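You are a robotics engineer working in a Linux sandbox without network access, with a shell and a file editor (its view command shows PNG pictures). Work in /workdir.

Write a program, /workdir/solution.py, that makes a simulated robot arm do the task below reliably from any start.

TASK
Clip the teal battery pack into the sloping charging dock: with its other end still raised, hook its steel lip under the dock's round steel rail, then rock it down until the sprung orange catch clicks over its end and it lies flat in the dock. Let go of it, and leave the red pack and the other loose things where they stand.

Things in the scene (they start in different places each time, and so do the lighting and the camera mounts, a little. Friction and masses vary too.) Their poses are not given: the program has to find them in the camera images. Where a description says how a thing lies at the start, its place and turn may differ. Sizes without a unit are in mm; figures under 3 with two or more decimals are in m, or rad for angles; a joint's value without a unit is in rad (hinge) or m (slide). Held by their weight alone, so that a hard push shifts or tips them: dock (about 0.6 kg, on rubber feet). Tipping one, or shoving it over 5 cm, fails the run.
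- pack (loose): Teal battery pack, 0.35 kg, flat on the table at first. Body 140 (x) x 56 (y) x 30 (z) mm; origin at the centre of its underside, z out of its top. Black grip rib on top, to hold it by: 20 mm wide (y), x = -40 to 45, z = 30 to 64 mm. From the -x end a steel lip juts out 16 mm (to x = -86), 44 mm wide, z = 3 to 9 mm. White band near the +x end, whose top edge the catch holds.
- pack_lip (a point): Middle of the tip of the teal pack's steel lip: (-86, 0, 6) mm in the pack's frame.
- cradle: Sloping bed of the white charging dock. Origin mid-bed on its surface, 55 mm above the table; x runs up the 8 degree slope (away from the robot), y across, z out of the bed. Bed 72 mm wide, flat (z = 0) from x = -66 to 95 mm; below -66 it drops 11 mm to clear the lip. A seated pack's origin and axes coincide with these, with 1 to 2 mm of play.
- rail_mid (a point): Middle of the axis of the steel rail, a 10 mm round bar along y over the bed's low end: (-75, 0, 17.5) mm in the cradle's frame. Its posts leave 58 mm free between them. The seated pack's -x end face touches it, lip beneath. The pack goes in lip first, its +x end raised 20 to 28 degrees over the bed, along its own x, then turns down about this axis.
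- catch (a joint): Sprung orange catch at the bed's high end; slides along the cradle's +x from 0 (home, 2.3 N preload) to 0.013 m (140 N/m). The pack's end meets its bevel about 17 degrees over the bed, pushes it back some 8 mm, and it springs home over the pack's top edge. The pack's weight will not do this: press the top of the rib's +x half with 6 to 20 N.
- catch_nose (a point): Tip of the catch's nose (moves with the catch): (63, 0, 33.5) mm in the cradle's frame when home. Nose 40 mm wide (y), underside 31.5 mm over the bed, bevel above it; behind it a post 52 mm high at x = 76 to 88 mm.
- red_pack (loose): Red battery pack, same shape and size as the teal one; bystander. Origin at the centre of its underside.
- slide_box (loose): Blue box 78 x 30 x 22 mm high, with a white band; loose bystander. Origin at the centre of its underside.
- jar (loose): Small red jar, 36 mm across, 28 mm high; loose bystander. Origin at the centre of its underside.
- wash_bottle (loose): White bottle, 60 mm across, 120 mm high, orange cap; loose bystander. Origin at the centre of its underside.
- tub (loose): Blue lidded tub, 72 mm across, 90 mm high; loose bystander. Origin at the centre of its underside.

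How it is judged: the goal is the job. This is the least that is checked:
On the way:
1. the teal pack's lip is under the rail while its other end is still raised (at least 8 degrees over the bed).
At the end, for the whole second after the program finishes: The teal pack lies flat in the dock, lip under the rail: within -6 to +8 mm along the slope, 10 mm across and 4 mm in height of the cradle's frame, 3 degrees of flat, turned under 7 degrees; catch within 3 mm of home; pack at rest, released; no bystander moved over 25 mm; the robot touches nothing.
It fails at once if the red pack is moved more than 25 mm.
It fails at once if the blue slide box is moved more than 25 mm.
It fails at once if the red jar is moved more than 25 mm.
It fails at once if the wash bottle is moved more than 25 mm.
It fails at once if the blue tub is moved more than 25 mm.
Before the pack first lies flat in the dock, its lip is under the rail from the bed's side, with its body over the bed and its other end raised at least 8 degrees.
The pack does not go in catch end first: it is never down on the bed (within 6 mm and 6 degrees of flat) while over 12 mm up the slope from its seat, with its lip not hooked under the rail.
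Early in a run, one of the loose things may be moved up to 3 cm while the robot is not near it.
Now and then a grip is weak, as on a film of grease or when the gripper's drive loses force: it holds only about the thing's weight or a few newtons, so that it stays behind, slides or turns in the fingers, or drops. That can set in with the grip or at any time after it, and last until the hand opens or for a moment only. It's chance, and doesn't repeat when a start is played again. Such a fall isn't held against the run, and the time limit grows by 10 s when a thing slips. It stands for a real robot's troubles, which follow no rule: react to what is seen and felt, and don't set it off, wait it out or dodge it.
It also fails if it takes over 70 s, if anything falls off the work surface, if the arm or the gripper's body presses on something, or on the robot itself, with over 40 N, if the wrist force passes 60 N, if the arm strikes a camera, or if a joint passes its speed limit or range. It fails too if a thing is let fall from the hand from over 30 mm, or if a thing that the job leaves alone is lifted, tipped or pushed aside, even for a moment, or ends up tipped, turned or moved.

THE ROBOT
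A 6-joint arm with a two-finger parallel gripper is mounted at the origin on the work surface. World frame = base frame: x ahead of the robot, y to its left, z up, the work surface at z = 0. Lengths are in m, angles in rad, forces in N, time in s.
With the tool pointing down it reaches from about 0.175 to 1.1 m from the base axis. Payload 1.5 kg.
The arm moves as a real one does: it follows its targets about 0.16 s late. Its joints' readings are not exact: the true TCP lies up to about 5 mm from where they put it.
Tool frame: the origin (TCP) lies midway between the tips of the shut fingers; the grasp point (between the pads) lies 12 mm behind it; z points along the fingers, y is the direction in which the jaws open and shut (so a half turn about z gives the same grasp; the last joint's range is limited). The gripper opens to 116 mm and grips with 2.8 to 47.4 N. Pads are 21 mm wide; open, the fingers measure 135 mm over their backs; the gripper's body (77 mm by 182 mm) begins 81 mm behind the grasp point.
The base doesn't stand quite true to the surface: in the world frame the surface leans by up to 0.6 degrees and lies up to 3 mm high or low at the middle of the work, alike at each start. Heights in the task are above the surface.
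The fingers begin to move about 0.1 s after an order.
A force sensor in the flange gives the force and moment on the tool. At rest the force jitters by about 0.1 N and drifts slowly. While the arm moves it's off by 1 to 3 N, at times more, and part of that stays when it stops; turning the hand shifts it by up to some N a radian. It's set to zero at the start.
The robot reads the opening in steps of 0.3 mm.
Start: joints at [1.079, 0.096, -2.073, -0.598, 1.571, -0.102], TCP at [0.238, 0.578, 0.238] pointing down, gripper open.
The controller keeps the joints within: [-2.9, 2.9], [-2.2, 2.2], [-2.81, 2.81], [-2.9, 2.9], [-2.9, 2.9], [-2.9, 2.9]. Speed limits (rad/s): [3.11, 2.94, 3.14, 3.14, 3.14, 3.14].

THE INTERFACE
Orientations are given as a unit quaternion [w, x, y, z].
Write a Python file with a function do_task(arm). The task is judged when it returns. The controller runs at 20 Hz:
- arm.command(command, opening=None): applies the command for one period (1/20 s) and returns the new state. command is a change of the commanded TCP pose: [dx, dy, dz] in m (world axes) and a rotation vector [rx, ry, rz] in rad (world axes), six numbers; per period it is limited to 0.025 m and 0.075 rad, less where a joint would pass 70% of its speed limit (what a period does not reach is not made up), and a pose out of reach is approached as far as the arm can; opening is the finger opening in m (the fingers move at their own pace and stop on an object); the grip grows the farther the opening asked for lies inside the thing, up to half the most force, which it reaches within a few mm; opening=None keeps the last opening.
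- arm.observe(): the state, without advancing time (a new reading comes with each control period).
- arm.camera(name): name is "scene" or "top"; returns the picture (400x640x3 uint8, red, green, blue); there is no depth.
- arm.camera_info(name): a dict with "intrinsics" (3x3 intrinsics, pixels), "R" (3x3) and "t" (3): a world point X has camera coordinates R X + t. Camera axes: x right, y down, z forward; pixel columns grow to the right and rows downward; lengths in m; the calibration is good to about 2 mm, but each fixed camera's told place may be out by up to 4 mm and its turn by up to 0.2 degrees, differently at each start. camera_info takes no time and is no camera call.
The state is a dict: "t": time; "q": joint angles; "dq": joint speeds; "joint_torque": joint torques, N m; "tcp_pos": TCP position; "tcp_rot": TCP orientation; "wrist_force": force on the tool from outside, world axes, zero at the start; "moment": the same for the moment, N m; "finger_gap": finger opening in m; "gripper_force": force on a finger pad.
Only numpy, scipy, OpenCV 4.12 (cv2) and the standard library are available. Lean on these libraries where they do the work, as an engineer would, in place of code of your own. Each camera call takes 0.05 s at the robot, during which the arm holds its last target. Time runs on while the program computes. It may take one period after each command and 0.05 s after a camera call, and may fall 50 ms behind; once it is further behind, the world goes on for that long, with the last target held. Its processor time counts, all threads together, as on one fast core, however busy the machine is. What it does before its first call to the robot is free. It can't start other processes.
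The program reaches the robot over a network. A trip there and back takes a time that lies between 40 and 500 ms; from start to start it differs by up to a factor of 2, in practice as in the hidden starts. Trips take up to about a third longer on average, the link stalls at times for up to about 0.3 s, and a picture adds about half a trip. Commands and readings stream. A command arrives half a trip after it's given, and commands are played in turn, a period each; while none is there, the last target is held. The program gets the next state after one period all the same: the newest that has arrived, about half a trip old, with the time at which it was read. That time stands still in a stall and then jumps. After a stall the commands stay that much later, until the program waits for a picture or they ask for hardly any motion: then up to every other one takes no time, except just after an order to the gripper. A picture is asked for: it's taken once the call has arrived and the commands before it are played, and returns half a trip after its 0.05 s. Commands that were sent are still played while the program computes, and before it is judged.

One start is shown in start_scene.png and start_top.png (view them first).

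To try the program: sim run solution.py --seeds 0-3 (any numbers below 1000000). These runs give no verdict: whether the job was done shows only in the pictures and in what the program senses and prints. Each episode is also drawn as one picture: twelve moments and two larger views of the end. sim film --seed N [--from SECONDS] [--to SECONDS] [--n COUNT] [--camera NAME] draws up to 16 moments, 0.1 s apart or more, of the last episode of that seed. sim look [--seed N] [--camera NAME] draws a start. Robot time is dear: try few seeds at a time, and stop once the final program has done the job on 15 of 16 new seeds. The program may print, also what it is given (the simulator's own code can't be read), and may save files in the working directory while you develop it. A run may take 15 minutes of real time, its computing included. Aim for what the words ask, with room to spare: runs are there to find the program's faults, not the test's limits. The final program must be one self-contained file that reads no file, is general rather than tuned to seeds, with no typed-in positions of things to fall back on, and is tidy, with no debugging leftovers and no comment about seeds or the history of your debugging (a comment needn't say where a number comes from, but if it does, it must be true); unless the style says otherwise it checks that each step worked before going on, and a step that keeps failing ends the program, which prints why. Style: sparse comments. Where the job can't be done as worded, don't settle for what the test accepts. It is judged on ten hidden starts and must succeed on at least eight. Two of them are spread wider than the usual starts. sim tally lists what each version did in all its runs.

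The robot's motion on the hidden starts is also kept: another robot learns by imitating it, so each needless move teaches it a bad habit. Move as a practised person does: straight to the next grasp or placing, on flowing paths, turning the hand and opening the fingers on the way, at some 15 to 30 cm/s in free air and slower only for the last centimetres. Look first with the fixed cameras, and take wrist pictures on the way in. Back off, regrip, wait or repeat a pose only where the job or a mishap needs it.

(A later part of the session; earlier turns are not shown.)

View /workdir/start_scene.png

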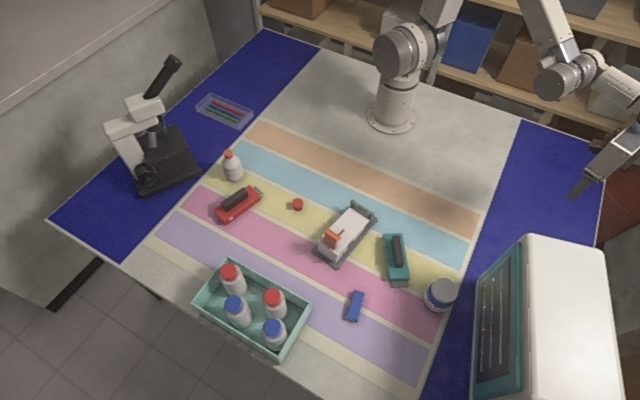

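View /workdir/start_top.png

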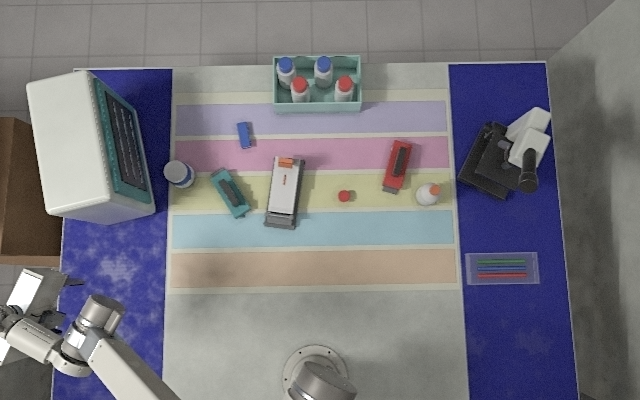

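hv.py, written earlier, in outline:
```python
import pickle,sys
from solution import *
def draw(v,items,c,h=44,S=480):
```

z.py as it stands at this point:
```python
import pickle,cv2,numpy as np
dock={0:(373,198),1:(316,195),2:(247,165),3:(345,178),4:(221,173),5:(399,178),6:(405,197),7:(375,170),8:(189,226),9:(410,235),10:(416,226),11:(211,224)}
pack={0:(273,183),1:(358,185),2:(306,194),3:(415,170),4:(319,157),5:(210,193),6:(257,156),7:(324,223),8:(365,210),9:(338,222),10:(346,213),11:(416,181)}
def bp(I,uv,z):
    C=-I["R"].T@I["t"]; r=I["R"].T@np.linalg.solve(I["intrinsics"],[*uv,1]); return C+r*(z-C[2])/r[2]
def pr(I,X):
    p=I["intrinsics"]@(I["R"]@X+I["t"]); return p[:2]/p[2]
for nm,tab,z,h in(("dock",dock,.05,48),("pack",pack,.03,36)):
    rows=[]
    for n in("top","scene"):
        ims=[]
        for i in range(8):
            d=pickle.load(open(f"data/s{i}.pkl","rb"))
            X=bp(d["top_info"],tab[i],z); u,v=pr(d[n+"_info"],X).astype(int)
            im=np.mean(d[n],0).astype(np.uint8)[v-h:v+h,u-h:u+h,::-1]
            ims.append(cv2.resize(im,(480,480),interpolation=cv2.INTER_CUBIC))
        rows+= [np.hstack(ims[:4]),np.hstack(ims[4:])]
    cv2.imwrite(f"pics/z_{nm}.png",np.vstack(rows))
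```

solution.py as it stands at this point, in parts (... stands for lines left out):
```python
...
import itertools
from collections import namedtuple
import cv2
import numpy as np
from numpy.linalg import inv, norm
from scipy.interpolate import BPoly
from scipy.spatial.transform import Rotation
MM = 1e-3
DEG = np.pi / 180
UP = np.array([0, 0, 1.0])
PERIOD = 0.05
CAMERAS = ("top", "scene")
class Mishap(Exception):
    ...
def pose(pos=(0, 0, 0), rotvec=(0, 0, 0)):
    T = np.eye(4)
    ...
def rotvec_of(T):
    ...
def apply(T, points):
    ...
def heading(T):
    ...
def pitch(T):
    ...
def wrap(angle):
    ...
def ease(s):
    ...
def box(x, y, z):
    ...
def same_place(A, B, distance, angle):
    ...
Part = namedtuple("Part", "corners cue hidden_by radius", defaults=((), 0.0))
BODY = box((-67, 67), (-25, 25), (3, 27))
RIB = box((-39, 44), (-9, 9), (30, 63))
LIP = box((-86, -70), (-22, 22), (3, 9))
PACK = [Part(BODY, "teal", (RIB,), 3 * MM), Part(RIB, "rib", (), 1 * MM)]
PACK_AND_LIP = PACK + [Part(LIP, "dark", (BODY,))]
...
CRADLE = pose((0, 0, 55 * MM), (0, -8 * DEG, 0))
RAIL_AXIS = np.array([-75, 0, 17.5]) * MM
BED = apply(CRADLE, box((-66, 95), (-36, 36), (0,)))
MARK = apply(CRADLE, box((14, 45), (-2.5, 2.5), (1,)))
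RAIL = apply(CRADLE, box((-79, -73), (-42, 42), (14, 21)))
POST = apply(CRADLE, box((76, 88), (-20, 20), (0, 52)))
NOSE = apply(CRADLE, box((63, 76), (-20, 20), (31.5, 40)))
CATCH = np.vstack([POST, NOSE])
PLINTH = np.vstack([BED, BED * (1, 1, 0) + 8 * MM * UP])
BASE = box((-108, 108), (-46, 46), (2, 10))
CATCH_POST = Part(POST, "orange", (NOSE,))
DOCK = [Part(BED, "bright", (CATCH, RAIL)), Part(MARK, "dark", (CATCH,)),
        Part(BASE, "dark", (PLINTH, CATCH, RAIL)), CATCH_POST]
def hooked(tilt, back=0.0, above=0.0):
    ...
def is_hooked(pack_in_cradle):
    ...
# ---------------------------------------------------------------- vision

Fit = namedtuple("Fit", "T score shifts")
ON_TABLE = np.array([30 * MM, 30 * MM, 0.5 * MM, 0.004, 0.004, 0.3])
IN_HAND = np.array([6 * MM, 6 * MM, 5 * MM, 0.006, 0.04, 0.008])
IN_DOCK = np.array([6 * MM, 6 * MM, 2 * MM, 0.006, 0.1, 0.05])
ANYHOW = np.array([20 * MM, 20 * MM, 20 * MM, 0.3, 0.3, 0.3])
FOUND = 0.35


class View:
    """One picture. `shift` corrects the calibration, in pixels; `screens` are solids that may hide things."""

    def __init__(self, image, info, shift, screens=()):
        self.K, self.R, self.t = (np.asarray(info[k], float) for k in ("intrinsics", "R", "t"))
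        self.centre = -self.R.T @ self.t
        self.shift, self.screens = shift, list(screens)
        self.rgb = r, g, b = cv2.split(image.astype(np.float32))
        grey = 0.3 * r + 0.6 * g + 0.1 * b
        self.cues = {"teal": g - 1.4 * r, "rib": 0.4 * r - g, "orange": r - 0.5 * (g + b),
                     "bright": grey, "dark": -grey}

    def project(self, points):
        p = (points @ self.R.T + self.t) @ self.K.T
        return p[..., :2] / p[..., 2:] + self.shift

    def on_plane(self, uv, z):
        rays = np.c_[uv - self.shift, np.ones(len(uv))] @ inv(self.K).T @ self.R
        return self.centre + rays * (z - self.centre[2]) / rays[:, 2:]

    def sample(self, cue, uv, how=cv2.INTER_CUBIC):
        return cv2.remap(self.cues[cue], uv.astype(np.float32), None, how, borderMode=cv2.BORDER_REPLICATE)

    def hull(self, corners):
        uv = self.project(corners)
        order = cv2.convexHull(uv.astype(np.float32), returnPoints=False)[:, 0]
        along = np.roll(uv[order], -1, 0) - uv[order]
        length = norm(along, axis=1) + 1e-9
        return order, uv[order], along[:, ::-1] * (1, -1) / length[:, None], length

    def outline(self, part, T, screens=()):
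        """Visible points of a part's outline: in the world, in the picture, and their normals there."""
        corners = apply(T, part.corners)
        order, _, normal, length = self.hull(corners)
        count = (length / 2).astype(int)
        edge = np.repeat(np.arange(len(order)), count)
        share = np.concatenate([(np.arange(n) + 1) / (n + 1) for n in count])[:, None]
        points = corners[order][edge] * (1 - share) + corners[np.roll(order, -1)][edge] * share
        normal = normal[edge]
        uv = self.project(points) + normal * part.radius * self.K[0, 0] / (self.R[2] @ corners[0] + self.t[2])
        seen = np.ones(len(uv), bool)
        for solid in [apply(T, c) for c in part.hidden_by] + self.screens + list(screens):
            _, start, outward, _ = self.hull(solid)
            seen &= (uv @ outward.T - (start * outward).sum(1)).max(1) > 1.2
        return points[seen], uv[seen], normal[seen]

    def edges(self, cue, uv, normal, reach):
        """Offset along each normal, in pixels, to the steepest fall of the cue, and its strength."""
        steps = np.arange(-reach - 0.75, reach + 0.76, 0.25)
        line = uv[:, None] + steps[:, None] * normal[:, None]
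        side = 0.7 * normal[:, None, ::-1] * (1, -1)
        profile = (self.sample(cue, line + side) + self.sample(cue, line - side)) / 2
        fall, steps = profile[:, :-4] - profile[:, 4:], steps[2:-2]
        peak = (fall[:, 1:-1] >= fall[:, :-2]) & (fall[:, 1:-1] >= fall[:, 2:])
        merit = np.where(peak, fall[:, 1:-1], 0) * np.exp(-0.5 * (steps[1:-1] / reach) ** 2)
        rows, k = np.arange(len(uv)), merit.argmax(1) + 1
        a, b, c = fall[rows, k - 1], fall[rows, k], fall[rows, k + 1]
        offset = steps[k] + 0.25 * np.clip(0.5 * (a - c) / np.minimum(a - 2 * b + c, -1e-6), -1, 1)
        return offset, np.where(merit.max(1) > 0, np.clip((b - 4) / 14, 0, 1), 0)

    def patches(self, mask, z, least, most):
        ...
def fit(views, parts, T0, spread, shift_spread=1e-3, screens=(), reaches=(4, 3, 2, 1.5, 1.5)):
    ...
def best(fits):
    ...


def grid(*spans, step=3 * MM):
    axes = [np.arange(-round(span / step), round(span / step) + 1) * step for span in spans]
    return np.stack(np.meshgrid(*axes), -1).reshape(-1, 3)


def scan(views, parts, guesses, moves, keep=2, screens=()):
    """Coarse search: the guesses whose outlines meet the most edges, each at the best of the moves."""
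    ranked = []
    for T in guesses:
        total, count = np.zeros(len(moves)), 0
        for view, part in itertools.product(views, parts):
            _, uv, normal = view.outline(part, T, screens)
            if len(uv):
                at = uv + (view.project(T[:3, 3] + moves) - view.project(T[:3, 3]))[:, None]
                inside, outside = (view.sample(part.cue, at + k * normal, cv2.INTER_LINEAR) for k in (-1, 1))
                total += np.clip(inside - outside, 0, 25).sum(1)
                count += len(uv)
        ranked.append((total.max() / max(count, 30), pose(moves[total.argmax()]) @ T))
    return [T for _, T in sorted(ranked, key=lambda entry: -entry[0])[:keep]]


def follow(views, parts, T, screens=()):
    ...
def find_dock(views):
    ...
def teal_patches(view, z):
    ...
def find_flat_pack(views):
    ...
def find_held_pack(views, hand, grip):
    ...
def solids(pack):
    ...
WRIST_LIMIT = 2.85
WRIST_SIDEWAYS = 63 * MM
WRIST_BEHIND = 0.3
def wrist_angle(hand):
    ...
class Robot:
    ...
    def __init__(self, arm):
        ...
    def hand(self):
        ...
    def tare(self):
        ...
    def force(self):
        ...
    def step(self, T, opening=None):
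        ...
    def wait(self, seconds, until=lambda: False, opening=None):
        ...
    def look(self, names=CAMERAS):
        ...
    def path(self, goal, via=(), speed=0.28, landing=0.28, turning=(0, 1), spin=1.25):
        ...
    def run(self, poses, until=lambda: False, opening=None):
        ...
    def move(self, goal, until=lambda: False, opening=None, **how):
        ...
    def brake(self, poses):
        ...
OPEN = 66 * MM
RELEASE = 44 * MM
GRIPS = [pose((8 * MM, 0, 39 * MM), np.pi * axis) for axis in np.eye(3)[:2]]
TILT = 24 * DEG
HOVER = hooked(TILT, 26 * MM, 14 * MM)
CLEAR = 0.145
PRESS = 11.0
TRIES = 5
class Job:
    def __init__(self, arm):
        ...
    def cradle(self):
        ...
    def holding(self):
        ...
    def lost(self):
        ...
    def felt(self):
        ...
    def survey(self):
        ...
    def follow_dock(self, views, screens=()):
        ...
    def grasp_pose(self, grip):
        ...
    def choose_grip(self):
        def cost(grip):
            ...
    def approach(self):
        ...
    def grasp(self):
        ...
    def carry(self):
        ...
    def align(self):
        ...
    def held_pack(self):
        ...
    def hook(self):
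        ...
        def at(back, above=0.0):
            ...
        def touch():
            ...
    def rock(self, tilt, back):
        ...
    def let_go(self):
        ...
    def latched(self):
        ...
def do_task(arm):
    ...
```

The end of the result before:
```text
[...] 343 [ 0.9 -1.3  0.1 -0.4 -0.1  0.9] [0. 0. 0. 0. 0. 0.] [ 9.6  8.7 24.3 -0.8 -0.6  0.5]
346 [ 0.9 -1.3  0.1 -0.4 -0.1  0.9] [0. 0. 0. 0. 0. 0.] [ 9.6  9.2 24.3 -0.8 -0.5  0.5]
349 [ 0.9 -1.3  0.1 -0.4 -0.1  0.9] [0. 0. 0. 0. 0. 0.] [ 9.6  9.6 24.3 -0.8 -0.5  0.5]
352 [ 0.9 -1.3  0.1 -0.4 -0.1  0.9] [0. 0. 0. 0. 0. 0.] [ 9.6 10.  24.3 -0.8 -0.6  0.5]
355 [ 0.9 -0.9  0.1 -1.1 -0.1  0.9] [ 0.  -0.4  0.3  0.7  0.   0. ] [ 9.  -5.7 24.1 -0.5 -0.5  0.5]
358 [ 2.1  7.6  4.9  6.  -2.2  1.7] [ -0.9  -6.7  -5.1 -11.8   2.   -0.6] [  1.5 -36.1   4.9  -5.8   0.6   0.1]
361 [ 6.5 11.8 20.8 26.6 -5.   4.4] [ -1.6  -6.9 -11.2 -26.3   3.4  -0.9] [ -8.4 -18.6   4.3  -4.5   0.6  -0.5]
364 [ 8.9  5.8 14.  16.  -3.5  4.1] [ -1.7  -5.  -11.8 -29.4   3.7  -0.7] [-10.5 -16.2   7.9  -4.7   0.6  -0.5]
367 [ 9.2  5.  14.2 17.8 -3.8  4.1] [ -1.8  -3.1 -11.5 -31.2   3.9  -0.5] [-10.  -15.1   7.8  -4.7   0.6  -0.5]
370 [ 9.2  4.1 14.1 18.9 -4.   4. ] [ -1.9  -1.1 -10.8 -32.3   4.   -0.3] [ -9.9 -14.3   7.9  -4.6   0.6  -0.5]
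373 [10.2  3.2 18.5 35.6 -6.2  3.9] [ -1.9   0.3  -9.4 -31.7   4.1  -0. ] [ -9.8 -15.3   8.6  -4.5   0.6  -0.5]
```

```bash
cd /workdir; python3 - <<'E'
s=open("solution.py").read()
s=s.replace('''        corners = apply(T, part.corners)
        order, _, normal, length''','''        corners = apply(T, part.corners)
        if part.radius:
            sight = (self.centre - corners.mean(0)) @ T[:3, :3]
            outward = np.sign(part.corners - part.corners.mean(0))
            corners = corners[(outward * sight > GRAZING * norm(sight)).any(1)]
        order, _, normal, length''')
s=s.replace("FOUND = 0.35\n","FOUND = 0.35\nGRAZING = 0.35\n")
open("solution.py","w").write(s)
E
cat > var.py <<'E'
import pickle,solution as S
from solution import *
import hv
np.set_printoptions(precision=1,suppress=True,linewidth=200)
D=[]
for i in range(12):
    d=pickle.load(open(f"data/s{i}.pkl","rb")); V=[View(d[n][0],d[n+"_info"],np.zeros(2)) for n in CAMERAS]
    f=find_dock(V)
    for v,s in zip(V,f.shifts): v.shift=s
    D.append((V,f.T,find_flat_pack(V).T))
Hs=[]
for f in["logs/13538_3175.pkl","logs/13819_6833.pkl","logs/13822_6834.pkl"]:
    log,V,marks,notes=hv.load(f); k=[i for i,m in marks if m in("align","hover")][0]; Hs.append([v for v in V if v.k>=k][:2])
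for g in(0,.2,.3,.4,.5):
  for rb,cue in((3,"teal"),(1.5,"teal")):
    S.GRAZING=g
    parts=[Part(box((-70+rb,70-rb),(-28+rb,28-rb),(rb,30-rb)),cue,(RIB,),rb*MM),PACK[1]]
    A=[];z=[];sc=[];dd=[]
    for V,d,P in D:
        f=fit(V,parts,P,np.array([.03,.03,.03,.004,.004,.3])); A.append((P-d)[:2,3]); z.append(f.T[2,3]*1e3); sc.append(f.score)
        dd.append((fit(V[:1],parts,P,ON_TABLE).T-fit(V[1:],parts,P,ON_TABLE).T)[:2,3]*1e3)
    A=np.c_[A,np.ones(12)];c=np.linalg.lstsq(A,z)[0]
    print(g,rb,"z",c,"%.2f"%np.std(z-A@c),"dxy",np.std(dd,0),"score %.2f %.2f"%(np.mean(sc),min(sc)),end=" | ")
    for V in Hs:
        T0=V[1].hand@inv(GRIPS[0]); f=fit(V,parts,T0,np.array([6e-3,6e-3,6e-3,.004,.006,.005]),reaches=(4,4,3,2,1.5,1.5)); print((f.T-T0)[:3,3]*1e3,"%.2f"%f.score,end=" ")
    print()
E
python3 var.py
```

```text
0 3 z [-6.9  7.8  0.1] 1.51 dxy [2.4 2.2] score 0.67 0.46 | [-0.9  8.  -2.6] 0.55 [-2.3  5.  -3.3] 0.52 [ 4.6 -1.4 -6.9] 0.62 
0 1.5 z [-6.5  7.3 -0.1] 1.55 dxy [2.4 2.2] score 0.68 0.45 | [-1.5  8.1 -3. ] 0.57 [-2.8  5.  -3.2] 0.50 [ 4.3 -1.3 -7.3] 0.63 
0.2 3 z [-1.4  7.6 -0.1] 1.46 dxy [2.  1.3] score 0.66 0.49 | [-0.9  7.  -0.5] 0.58 [-2.4  5.7 -4.1] 0.59 [ 4.5 -1.2 -6.6] 0.64 
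0.2 1.5 z [-5.2  7.   0. ] 1.37 dxy [1.9 1.2] score 0.67 0.49 | [-1.5  7.2 -1.7] 0.58 [-3.1  5.6 -4.2] 0.57 [ 4.2 -1.1 -6.8] 0.66 
0.3 3 z [-0.6  7.8  0.2] 1.46 dxy [2.  1.3] score 0.64 0.49 | [-0.9  6.7 -0.5] 0.58 [-2.4  5.7 -4.1] 0.63 [ 3.8 -1.4 -3.7] 0.59 
0.3 1.5 z [-5.2  7.   0.2] 1.35 dxy [2.  1.4] score 0.64 0.49 | [-1.4  7.  -1.6] 0.60 [-3.   5.6 -4.1] 0.61 [ 3.1 -1.4 -2.4] 0.57 
0.4 3 z [2.5 8.8 0.4] 1.95 dxy [2.1 1.5] score 0.61 0.47 | [0.5 5.8 2.5] 0.62 [-2.   5.5 -3.3] 0.67 [ 8.2 -1.   7.6] 0.53 
0.4 1.5 z [-2.7  7.9  0.4] 1.75 dxy [1.9 1.6] score 0.62 0.48 | [0.4 5.6 3.5] 0.64 [-2.4  5.1 -2.4] 0.62 [ 8.4 -0.9  8.7] 0.53 
0.5 3 z [-4.3  8.4  0.9] 2.16 dxy [2. 2.] score 0.57 0.45 | [0.5 5.8 2.5] 0.62 [-2.   5.5 -3.3] 0.67 [ 8.3 -0.8  7.3] 0.51 
0.5 1.5 z [-7.8  7.7  0.6] 1.99 dxy [1.9 1.6] score 0.57 0.46 | [0.4 5.6 3.5] 0.64 [-2.4  5.1 -2.4] 0.62 [ 8.5 -0.9  8.2] 0.49
```

```bash
cd /workdir; cat > zz.py <<'E'
import hv,solution as S
from solution import *
rows=[]
for f,e in[("logs/13819_6833.pkl",(-2.4,5.7,-5)),("logs/13822_6834.pkl",(4,-1.3,-5))]:
    log,V,marks,notes=hv.load(f); k=[i for i,m in marks if m in("align","hover")][0]; V=[v for v in V if v.k>=k][:2]
    T=pose(np.array(e)*MM)@V[1].hand@inv(GRIPS[0]); r=[]
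    for v in V:
        h=24;Z=960;c=apply(T,(.025,0,.03)); im=hv.draw(v,[],c,h,Z); u0=v.project(c).astype(int)-h
        for B in(box((-70,70),(-28,28),(0,30)),box((-40,45),(-10,10),(30,64))):
            uv=(v.project(apply(T,B))-u0+.5)*Z/2/h-.5
            for i in range(8):
                for b in(1,2,4):
                    if not i&b: cv2.line(im,tuple(uv[i].astype(int).tolist()),tuple(uv[i|b].astype(int).tolist()),(0,255,255),1)
        r.append(im)
    rows.append(np.hstack(r))
cv2.imwrite("pics/h.png",np.vstack(rows))
E
python3 zz.py
```

View /workdir/pics/h.png

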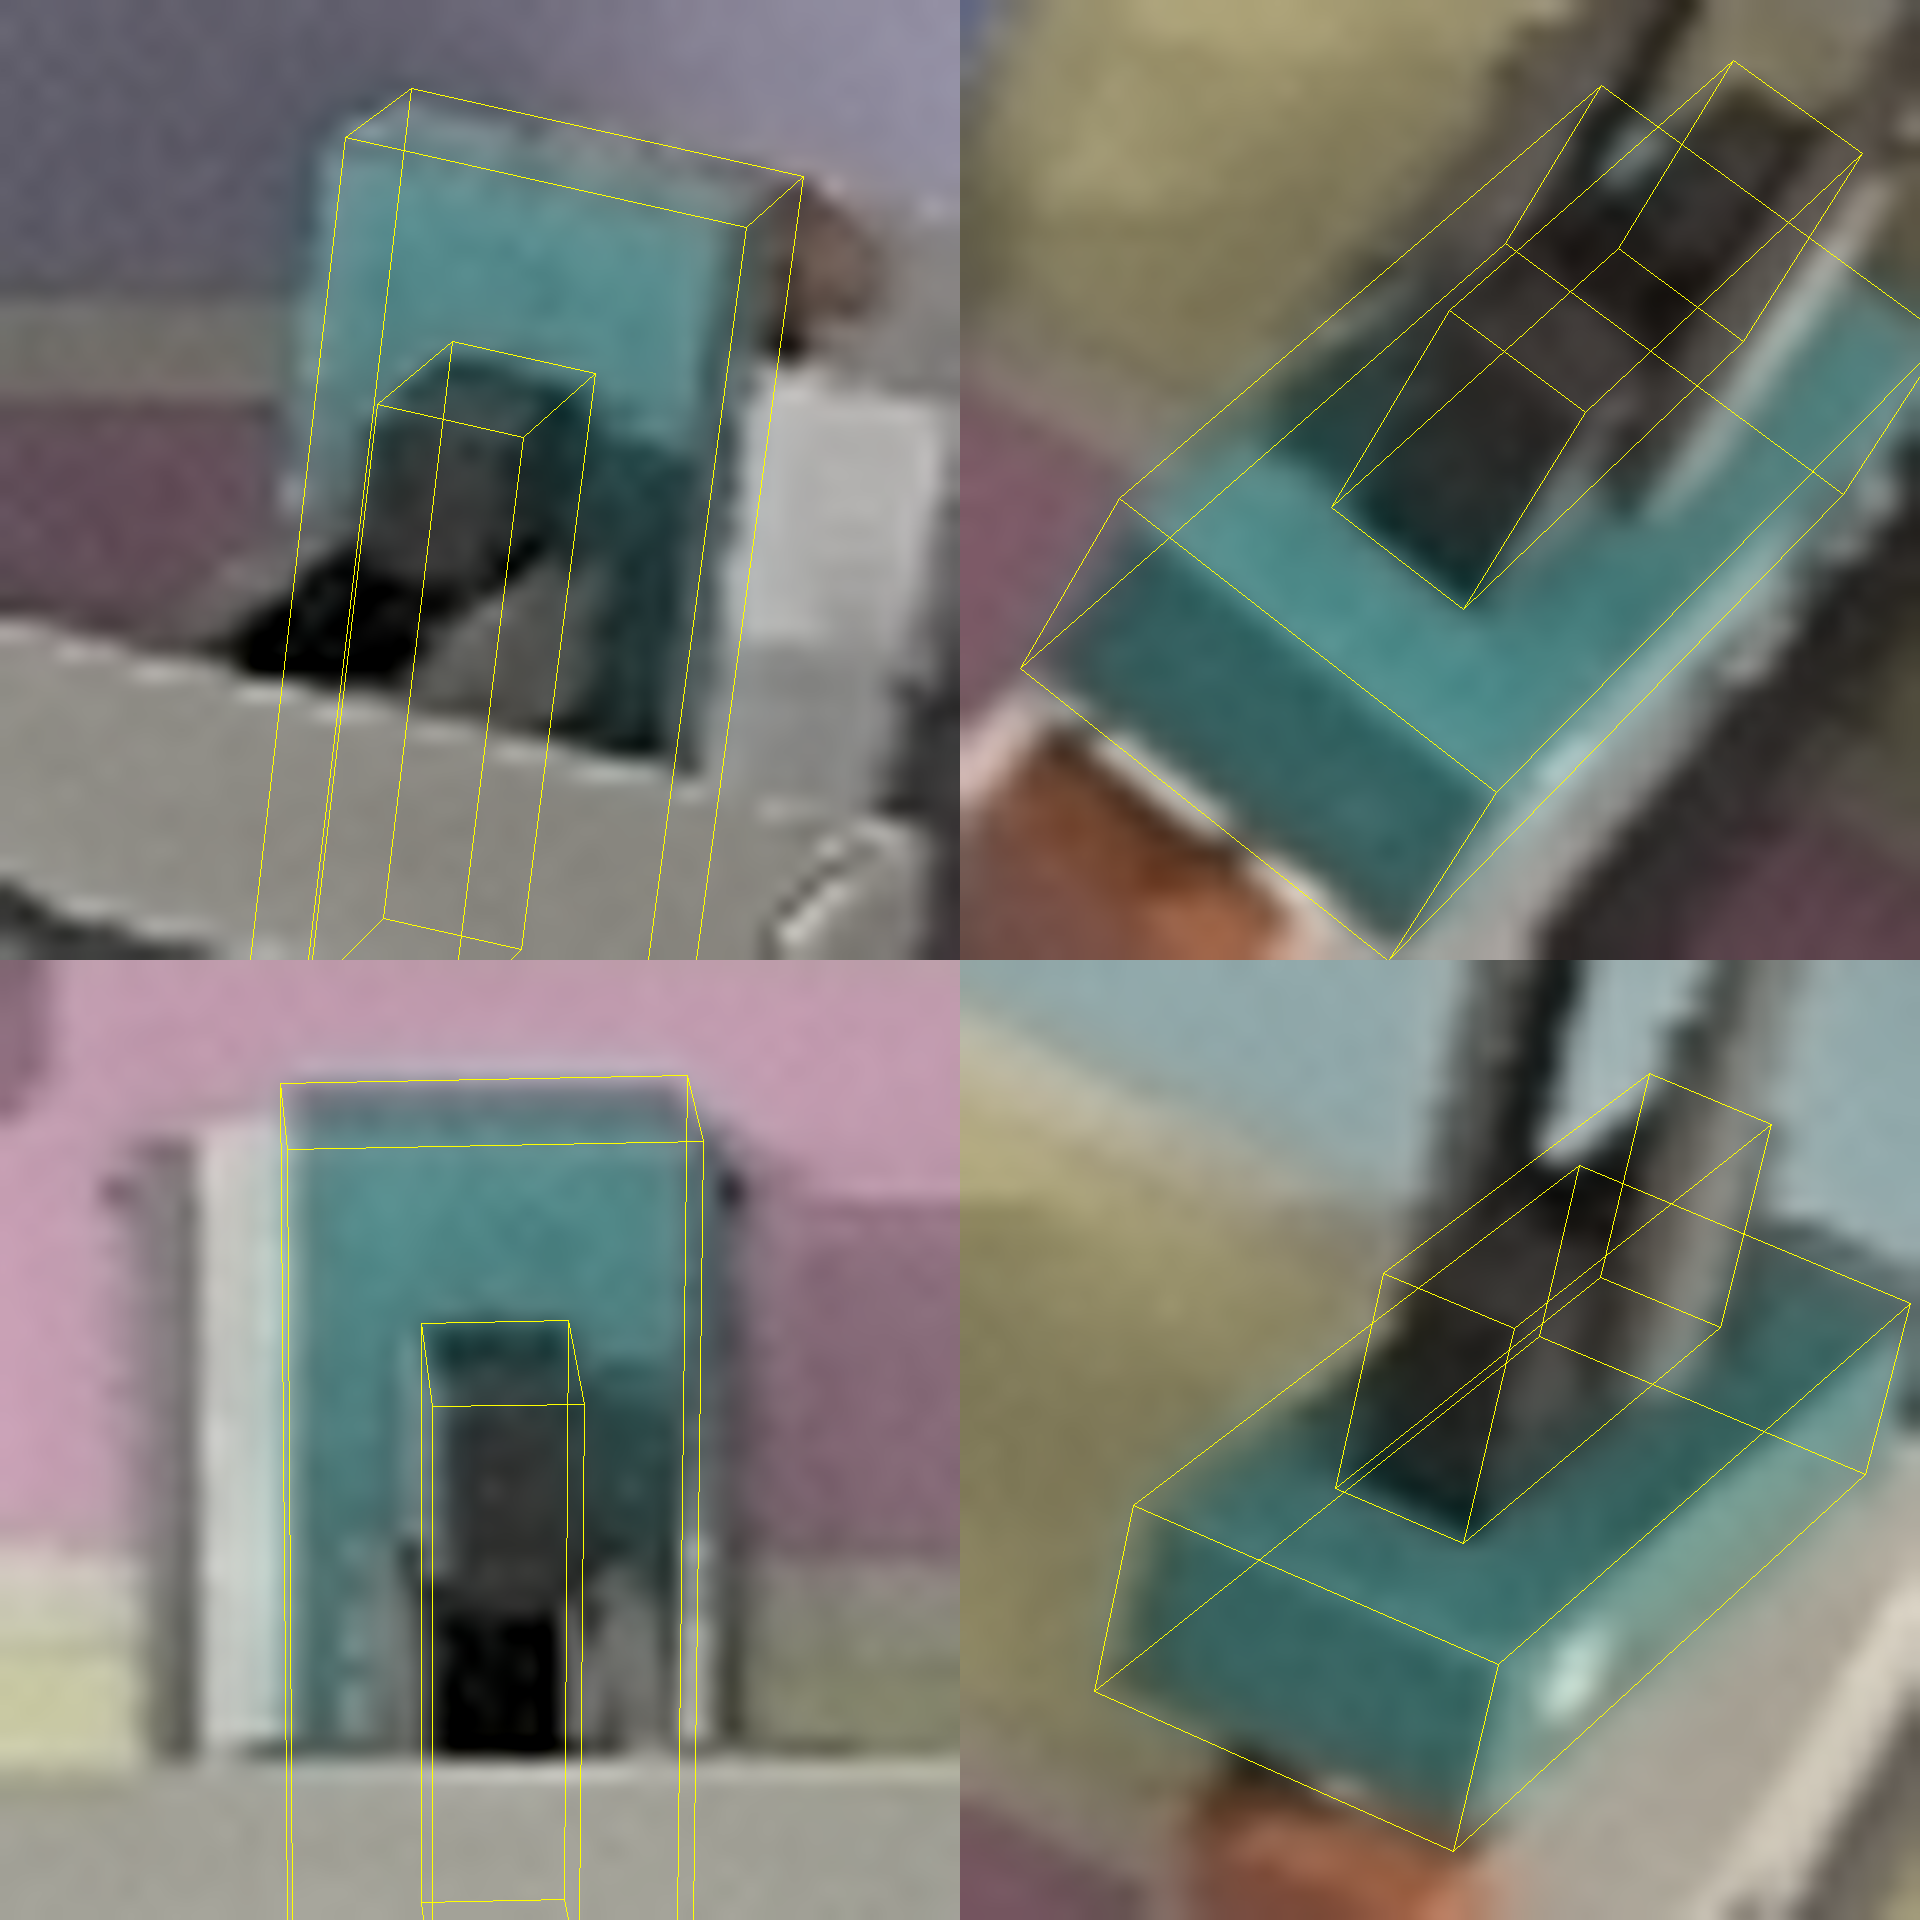

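```bash
cd /workdir; python3 - <<'E'
s=open("solution.py").read()
s=s.replace('''        if part.radius:
            sight = (self.centre - corners.mean(0)) @ T[:3, :3]
            outward = np.sign(part.corners - part.corners.mean(0))
            corners = corners[(outward * sight > GRAZING * norm(sight)).any(1)]
        order, _, normal, length = self.hull(corners)
        count = (length / 2).astype(int)
        edge = np.repeat(np.arange(len(order)), count)
        share = np.concatenate([(np.arange(n) + 1) / (n + 1) for n in count])[:, None]
        points = corners[order][edge] * (1 - share) + corners[np.roll(order, -1)][edge] * share
        normal = normal[edge]
''','''        if part.cue == "crease":
            sight = apply(inv(T), self.centre) - part.corners.mean(0)
            first = np.full(3, (sight > 0) @ (4, 2, 1))
            second = first ^ (4, 2, 1)
        else:
            first = self.hull(corners)
            second = np.roll(first, -1)
        normal, length = self.normals(corners[first], corners[second])
        count = (length / 2).astype(int)
        edge = np.repeat(np.arange(len(first)), count)
        share = np.concatenate([(np.arange(n) + 1) / (n + 1) for n in count])[:, None]
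        points = corners[first[edge]] * (1 - share) + corners[second[edge]] * share
        normal = normal[edge]
''')
a=s.index("    def hull("); b=s.index("    def outline(")
s=s[:a]+'''    def fall(self, cue, inside, outside, how=cv2.INTER_CUBIC):
        """How much of an edge of this kind lies between two sets of pixels."""
        image, any_step = self.cues[cue]
        a, b = (cv2.remap(image, uv.astype(np.float32), None, how, borderMode=cv2.BORDER_REPLICATE)
                for uv in (inside, outside))
        return a[..., 0] - b[..., 0] + any_step * abs(a[..., 1] - b[..., 1])

    def hull(self, corners):
        return cv2.convexHull(self.project(corners).astype(np.float32), returnPoints=False)[:, 0]

    def normals(self, first, second):
        along = self.project(second) - self.project(first)
        length = norm(along, axis=1) + 1e-9
        return along[:, ::-1] * (1, -1) / length[:, None], length

'''+s[b:]
a=s.index("    def sample("); b=s.index("    def fall(")
s=s[:a]+s[b:]
s=s.replace('''            _, start, outward, _ = self.hull(solid)
            seen &= (uv @ outward.T - (start * outward).sum(1)).max(1) > 1.2
''','''            rim = solid[self.hull(solid)]
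            outward, _ = self.normals(rim, np.roll(rim, -1, 0))
            seen &= (uv @ outward.T - (self.project(rim) * outward).sum(1)).max(1) > 1.2
''')
s=s.replace('''        steps = np.arange(-reach - 0.75, reach + 0.76, 0.25)
        line = uv[:, None] + steps[:, None] * normal[:, None]
        side = 0.7 * normal[:, None, ::-1] * (1, -1)
        profile = (self.sample(cue, line + side) + self.sample(cue, line - side)) / 2
        fall, steps = profile[:, :-4] - profile[:, 4:], steps[2:-2]
''','''        steps = np.arange(-reach - 0.25, reach + 0.26, 0.25)
        normal = normal[:, None]
        line, side = uv[:, None] + steps[:, None] * normal, 0.6 * normal[..., ::-1] * (1, -1)
        fall = sum(self.fall(cue, at - normal / 2, at + normal / 2) for at in (line - side, line + side)) / 2
''')
s=s.replace('''                inside, outside = (view.sample(part.cue, at + k * normal, cv2.INTER_LINEAR) for k in (-1, 1))
                total += np.clip(inside - outside, 0, 25).sum(1)
''','''                total += np.clip(view.fall(part.cue, at - width * normal, at + width * normal, cv2.INTER_LINEAR), 0, 30).sum(1)
''').replace("keep=2, screens=()):","keep=2, screens=(), width=0.8):")
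s=s.replace('''        self.cues = {"teal": g - 1.4 * r, "rib": 0.4 * r - g, "orange": r - 0.5 * (g + b),
                     "bright": grey, "dark": -grey}
''','''        cues = {"teal": (g - r, W[0]), "rib": (W[1] * (r - g) - grey, 0), "crease": (0 * grey, W[2]),
                "orange": (r - 0.5 * (g + b), 0), "bright": (grey, 0), "dark": (-grey, 0)}
        self.cues = {name: (cv2.merge([signed, grey]), any_step) for name, (signed, any_step) in cues.items()}
''').replace("GRAZING = 0.35","W = [0.6, 0.5, 0.7]")
open("solution.py","w").write(s)
E
cat > var.py <<'E'
import pickle,solution as S,glob
from solution import *
import hv
np.set_printoptions(precision=1,suppress=True,linewidth=200)
def parts_(rb,cr,ins):
    p=[Part(box((-70+rb,70-rb),(-28+rb,28-rb),(rb,30-rb)),"teal",(RIB,),(rb-ins)*MM),PACK[1]]
    if cr: p.append(Part(box((-69.3,69.3),(-27.3,27.3),(.7,29.3)),"crease",(RIB,)))
    if cr>1: p.append(Part(box((-39.5,44.5),(-9.5,9.5),(30,63.5)),"crease"))
    return p
for w in([.3,.5,.7],[.6,.5,.7],[1,.5,1],[.6,0,.7],[.6,1,.7]):
 S.W[:]=w
 D=[]
 for i in range(12):
    d=pickle.load(open(f"data/s{i}.pkl","rb")); V=[View(d[n][0],d[n+"_info"],np.zeros(2)) for n in CAMERAS]
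    f=find_dock(V)
    for v,s in zip(V,f.shifts): v.shift=s
    D.append((V,f.T,find_flat_pack(V).T))
 Hs=[]
 for f in["logs/13538_3175.pkl","logs/13819_6833.pkl","logs/13822_6834.pkl"]:
    log,V,marks,notes=hv.load(f); k=[i for i,m in marks if m in("align","hover")][0]; Hs.append([v for v in V if v.k>=k][:2])
 for rb,cr,ins in((2,0,0),(2,1,0),(2,2,0),(3,1,0)):
    parts=parts_(rb,cr,ins)
    A=[];z=[];sc=[];dd=[]
    for V,d,P in D:
        f=fit(V,parts,P,np.array([.03,.03,.03,.004,.004,.3]),reaches=(2,1.5,1.25,1)); A.append((P-d)[:2,3]); z.append(f.T[2,3]*1e3); sc.append(f.score)
        dd.append((fit(V[:1],parts,P,ON_TABLE,reaches=(2,1.5,1.25,1)).T-fit(V[1:],parts,P,ON_TABLE,reaches=(2,1.5,1.25,1)).T)[:2,3]*1e3)
    A=np.c_[A,np.ones(12)];c=np.linalg.lstsq(A,z)[0]
    print(w,rb,cr,"z",c,"%.2f"%np.std(z-A@c),"dxy",np.std(dd,0),"score %.2f %.2f"%(np.mean(sc),min(sc)),end=" | ")
    for V in Hs:
        T0=V[1].hand@inv(GRIPS[0]); T1=scan(V,parts,[T0],grid(.012,.012,.012,step=.0015),1)[0]; f=fit(V,parts,T1,np.array([6e-3,6e-3,6e-3,.004,.006,.005]),reaches=(1.5,1.25,1,1)); print((f.T-T0)[:3,3]*1e3,"%.2f"%f.score,end=" ")
    print()
E
python3 var.py
```

```text
[0.3, 0.5, 0.7] 2 0 z [ 4.6  6.7 -0.1] 1.25 dxy [1.9 1.4] score 0.67 0.45 | [-1.2  7.7 -3.1] 0.72 [-3.3  8.1 -6.3] 0.71 [ 4.4 -1.1 -7.2] 0.63 
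[0.3, 0.5, 0.7] 2 1 z [ 5.7  6.9 -0.1] 1.38 dxy [1.8 0.9] score 0.61 0.52 | [-1.1  7.6 -2.8] 0.66 [-2.3  7.7 -4.2] 0.63 [ 4.4 -0.7 -6.9] 0.64 
[0.3, 0.5, 0.7] 2 2 z [ 5.3  7.1 -0.2] 1.42 dxy [1.8 0.9] score 0.58 0.48 | [-0.8  7.6 -2.2] 0.66 [-2.4  7.7 -4.6] 0.63 [ 4.4 -0.8 -7.1] 0.63 
[0.3, 0.5, 0.7] 3 1 z [ 5.5  7.2 -0.1] 1.34 dxy [1.8 1. ] score 0.60 0.53 | [ 0.8  7.5 -0.7] 0.65 [-2.   7.6 -5.3] 0.65 [ 4.5 -0.7 -6.5] 0.64 
[0.6, 0.5, 0.7] 2 0 z [ 3.8  6.6 -0.3] 1.34 dxy [1.9 1.6] score 0.75 0.55 | [-1.2  7.7 -2.7] 0.81 [-3.4  8.2 -6.9] 0.76 [ 4.6 -1.  -7.6] 0.66 
[0.6, 0.5, 0.7] 2 1 z [ 5.2  6.8 -0.3] 1.43 dxy [1.7 0.9] score 0.67 0.59 | [-1.   7.7 -2.7] 0.71 [-3.3  8.  -6.9] 0.67 [ 4.4 -0.6 -6.9] 0.66 
[0.6, 0.5, 0.7] 2 2 z [ 5.   6.9 -0.3] 1.43 dxy [1.7 0.8] score 0.63 0.55 | [-0.9  7.6 -2.1] 0.71 [-2.5  7.8 -5.1] 0.66 [ 4.4 -0.7 -7. ] 0.66 
[0.6, 0.5, 0.7] 3 1 z [ 5.1  7.1 -0.2] 1.42 dxy [1.8 0.9] score 0.66 0.59 | [ 0.4  7.6 -1.2] 0.71 [-2.1  7.7 -5.3] 0.67 [ 4.6 -0.5 -6.1] 0.67 
[1, 0.5, 1] 2 0 z [ 4.1  6.6 -0.4] 1.40 dxy [1.9 1.6] score 0.77 0.60 | [-1.1  7.8 -2.4] 0.84 [-3.4  8.2 -7. ] 0.78 [ 4.3 -0.5 -6.6] 0.69 
[1, 0.5, 1] 2 1 z [ 5.1  6.7 -0.3] 1.50 dxy [1.7 0.9] score 0.72 0.63 | [-0.9  7.7 -2.6] 0.75 [-3.3  8.  -7. ] 0.70 [ 4.5 -0.5 -6.4] 0.71 
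[1, 0.5, 1] 2 2 z [ 4.6  7.  -0.4] 1.46 dxy [1.7 0.9] score 0.69 0.61 | [-0.8  7.7 -2.4] 0.75 [-2.8  7.9 -5.8] 0.70 [ 4.5 -0.5 -6.6] 0.70 
[1, 0.5, 1] 3 1 z [ 4.5  7.1 -0.2] 1.52 dxy [1.8 0.9] score 0.72 0.63 | [-0.2  7.6 -2.4] 0.76 [-2.3  7.8 -6. ] 0.70 [ 4.7 -0.5 -6. ] 0.71 
[0.6, 0, 0.7] 2 0 z [ 4.2  6.6 -0.2] 1.32 dxy [1.9 1.6] score 0.73 0.54 | [-1.2  7.8 -2.6] 0.80 [-3.4  8.2 -7. ] 0.76 [ 4.3 -0.3 -6.2] 0.66 
[0.6, 0, 0.7] 2 1 z [ 5.5  6.7 -0.2] 1.40 dxy [1.7 0.9] score 0.66 0.58 | [-1.   7.7 -2.5] 0.71 [-3.3  8.  -6.9] 0.66 [ 4.4 -0.5 -6.7] 0.66 
[0.6, 0, 0.7] 2 2 z [ 5.   6.9 -0.3] 1.43 dxy [1.7 0.8] score 0.62 0.53 | [-0.9  7.6 -2.4] 0.71 [-2.5  7.8 -5.1] 0.66 [ 4.4 -0.7 -7. ] 0.65 
[0.6, 0, 0.7] 3 1 z [ 5.   7.1 -0.1] 1.41 dxy [1.8 0.9] score 0.65 0.58 | [ 0.4  7.6 -1.3] 0.71 [-2.2  7.7 -5.5] 0.67 [ 4.6 -0.5 -6.1] 0.66 
[0.6, 1, 0.7] 2 0 z [ 3.7  6.6 -0.3] 1.35 dxy [1.9 1.7] score 0.76 0.57 | [-1.2  7.7 -2.7] 0.81 [-3.4  8.2 -7. ] 0.77 [ 4.6 -1.1 -7.6] 0.68 
[0.6, 1, 0.7] 2 1 z [ 5.   6.7 -0.3] 1.45 dxy [1.7 0.8] score 0.68 0.60 | [-0.9  7.7 -2.3] 0.72 [-3.3  8.  -6.9] 0.67 [ 4.5 -0.5 -6.6] 0.68 
[0.6, 1, 0.7] 2 2 z [ 4.7  6.9 -0.4] 1.47 dxy [1.7 0.8] score 0.64 0.57 | [-0.9  7.6 -2.2] 0.70 [-2.5  7.8 -4.9] 0.66 [ 4.5 -0.8 -7.2] 0.66 
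[0.6, 1, 0.7] 3 1 z [ 4.9  7.  -0.2] 1.44 dxy [1.8 0.8] score 0.67 0.60 | [ 0.4  7.6 -1.3] 0.72 [-2.   7.7 -5. ] 0.67 [ 4.6 -0.5 -6.1] 0.68
```

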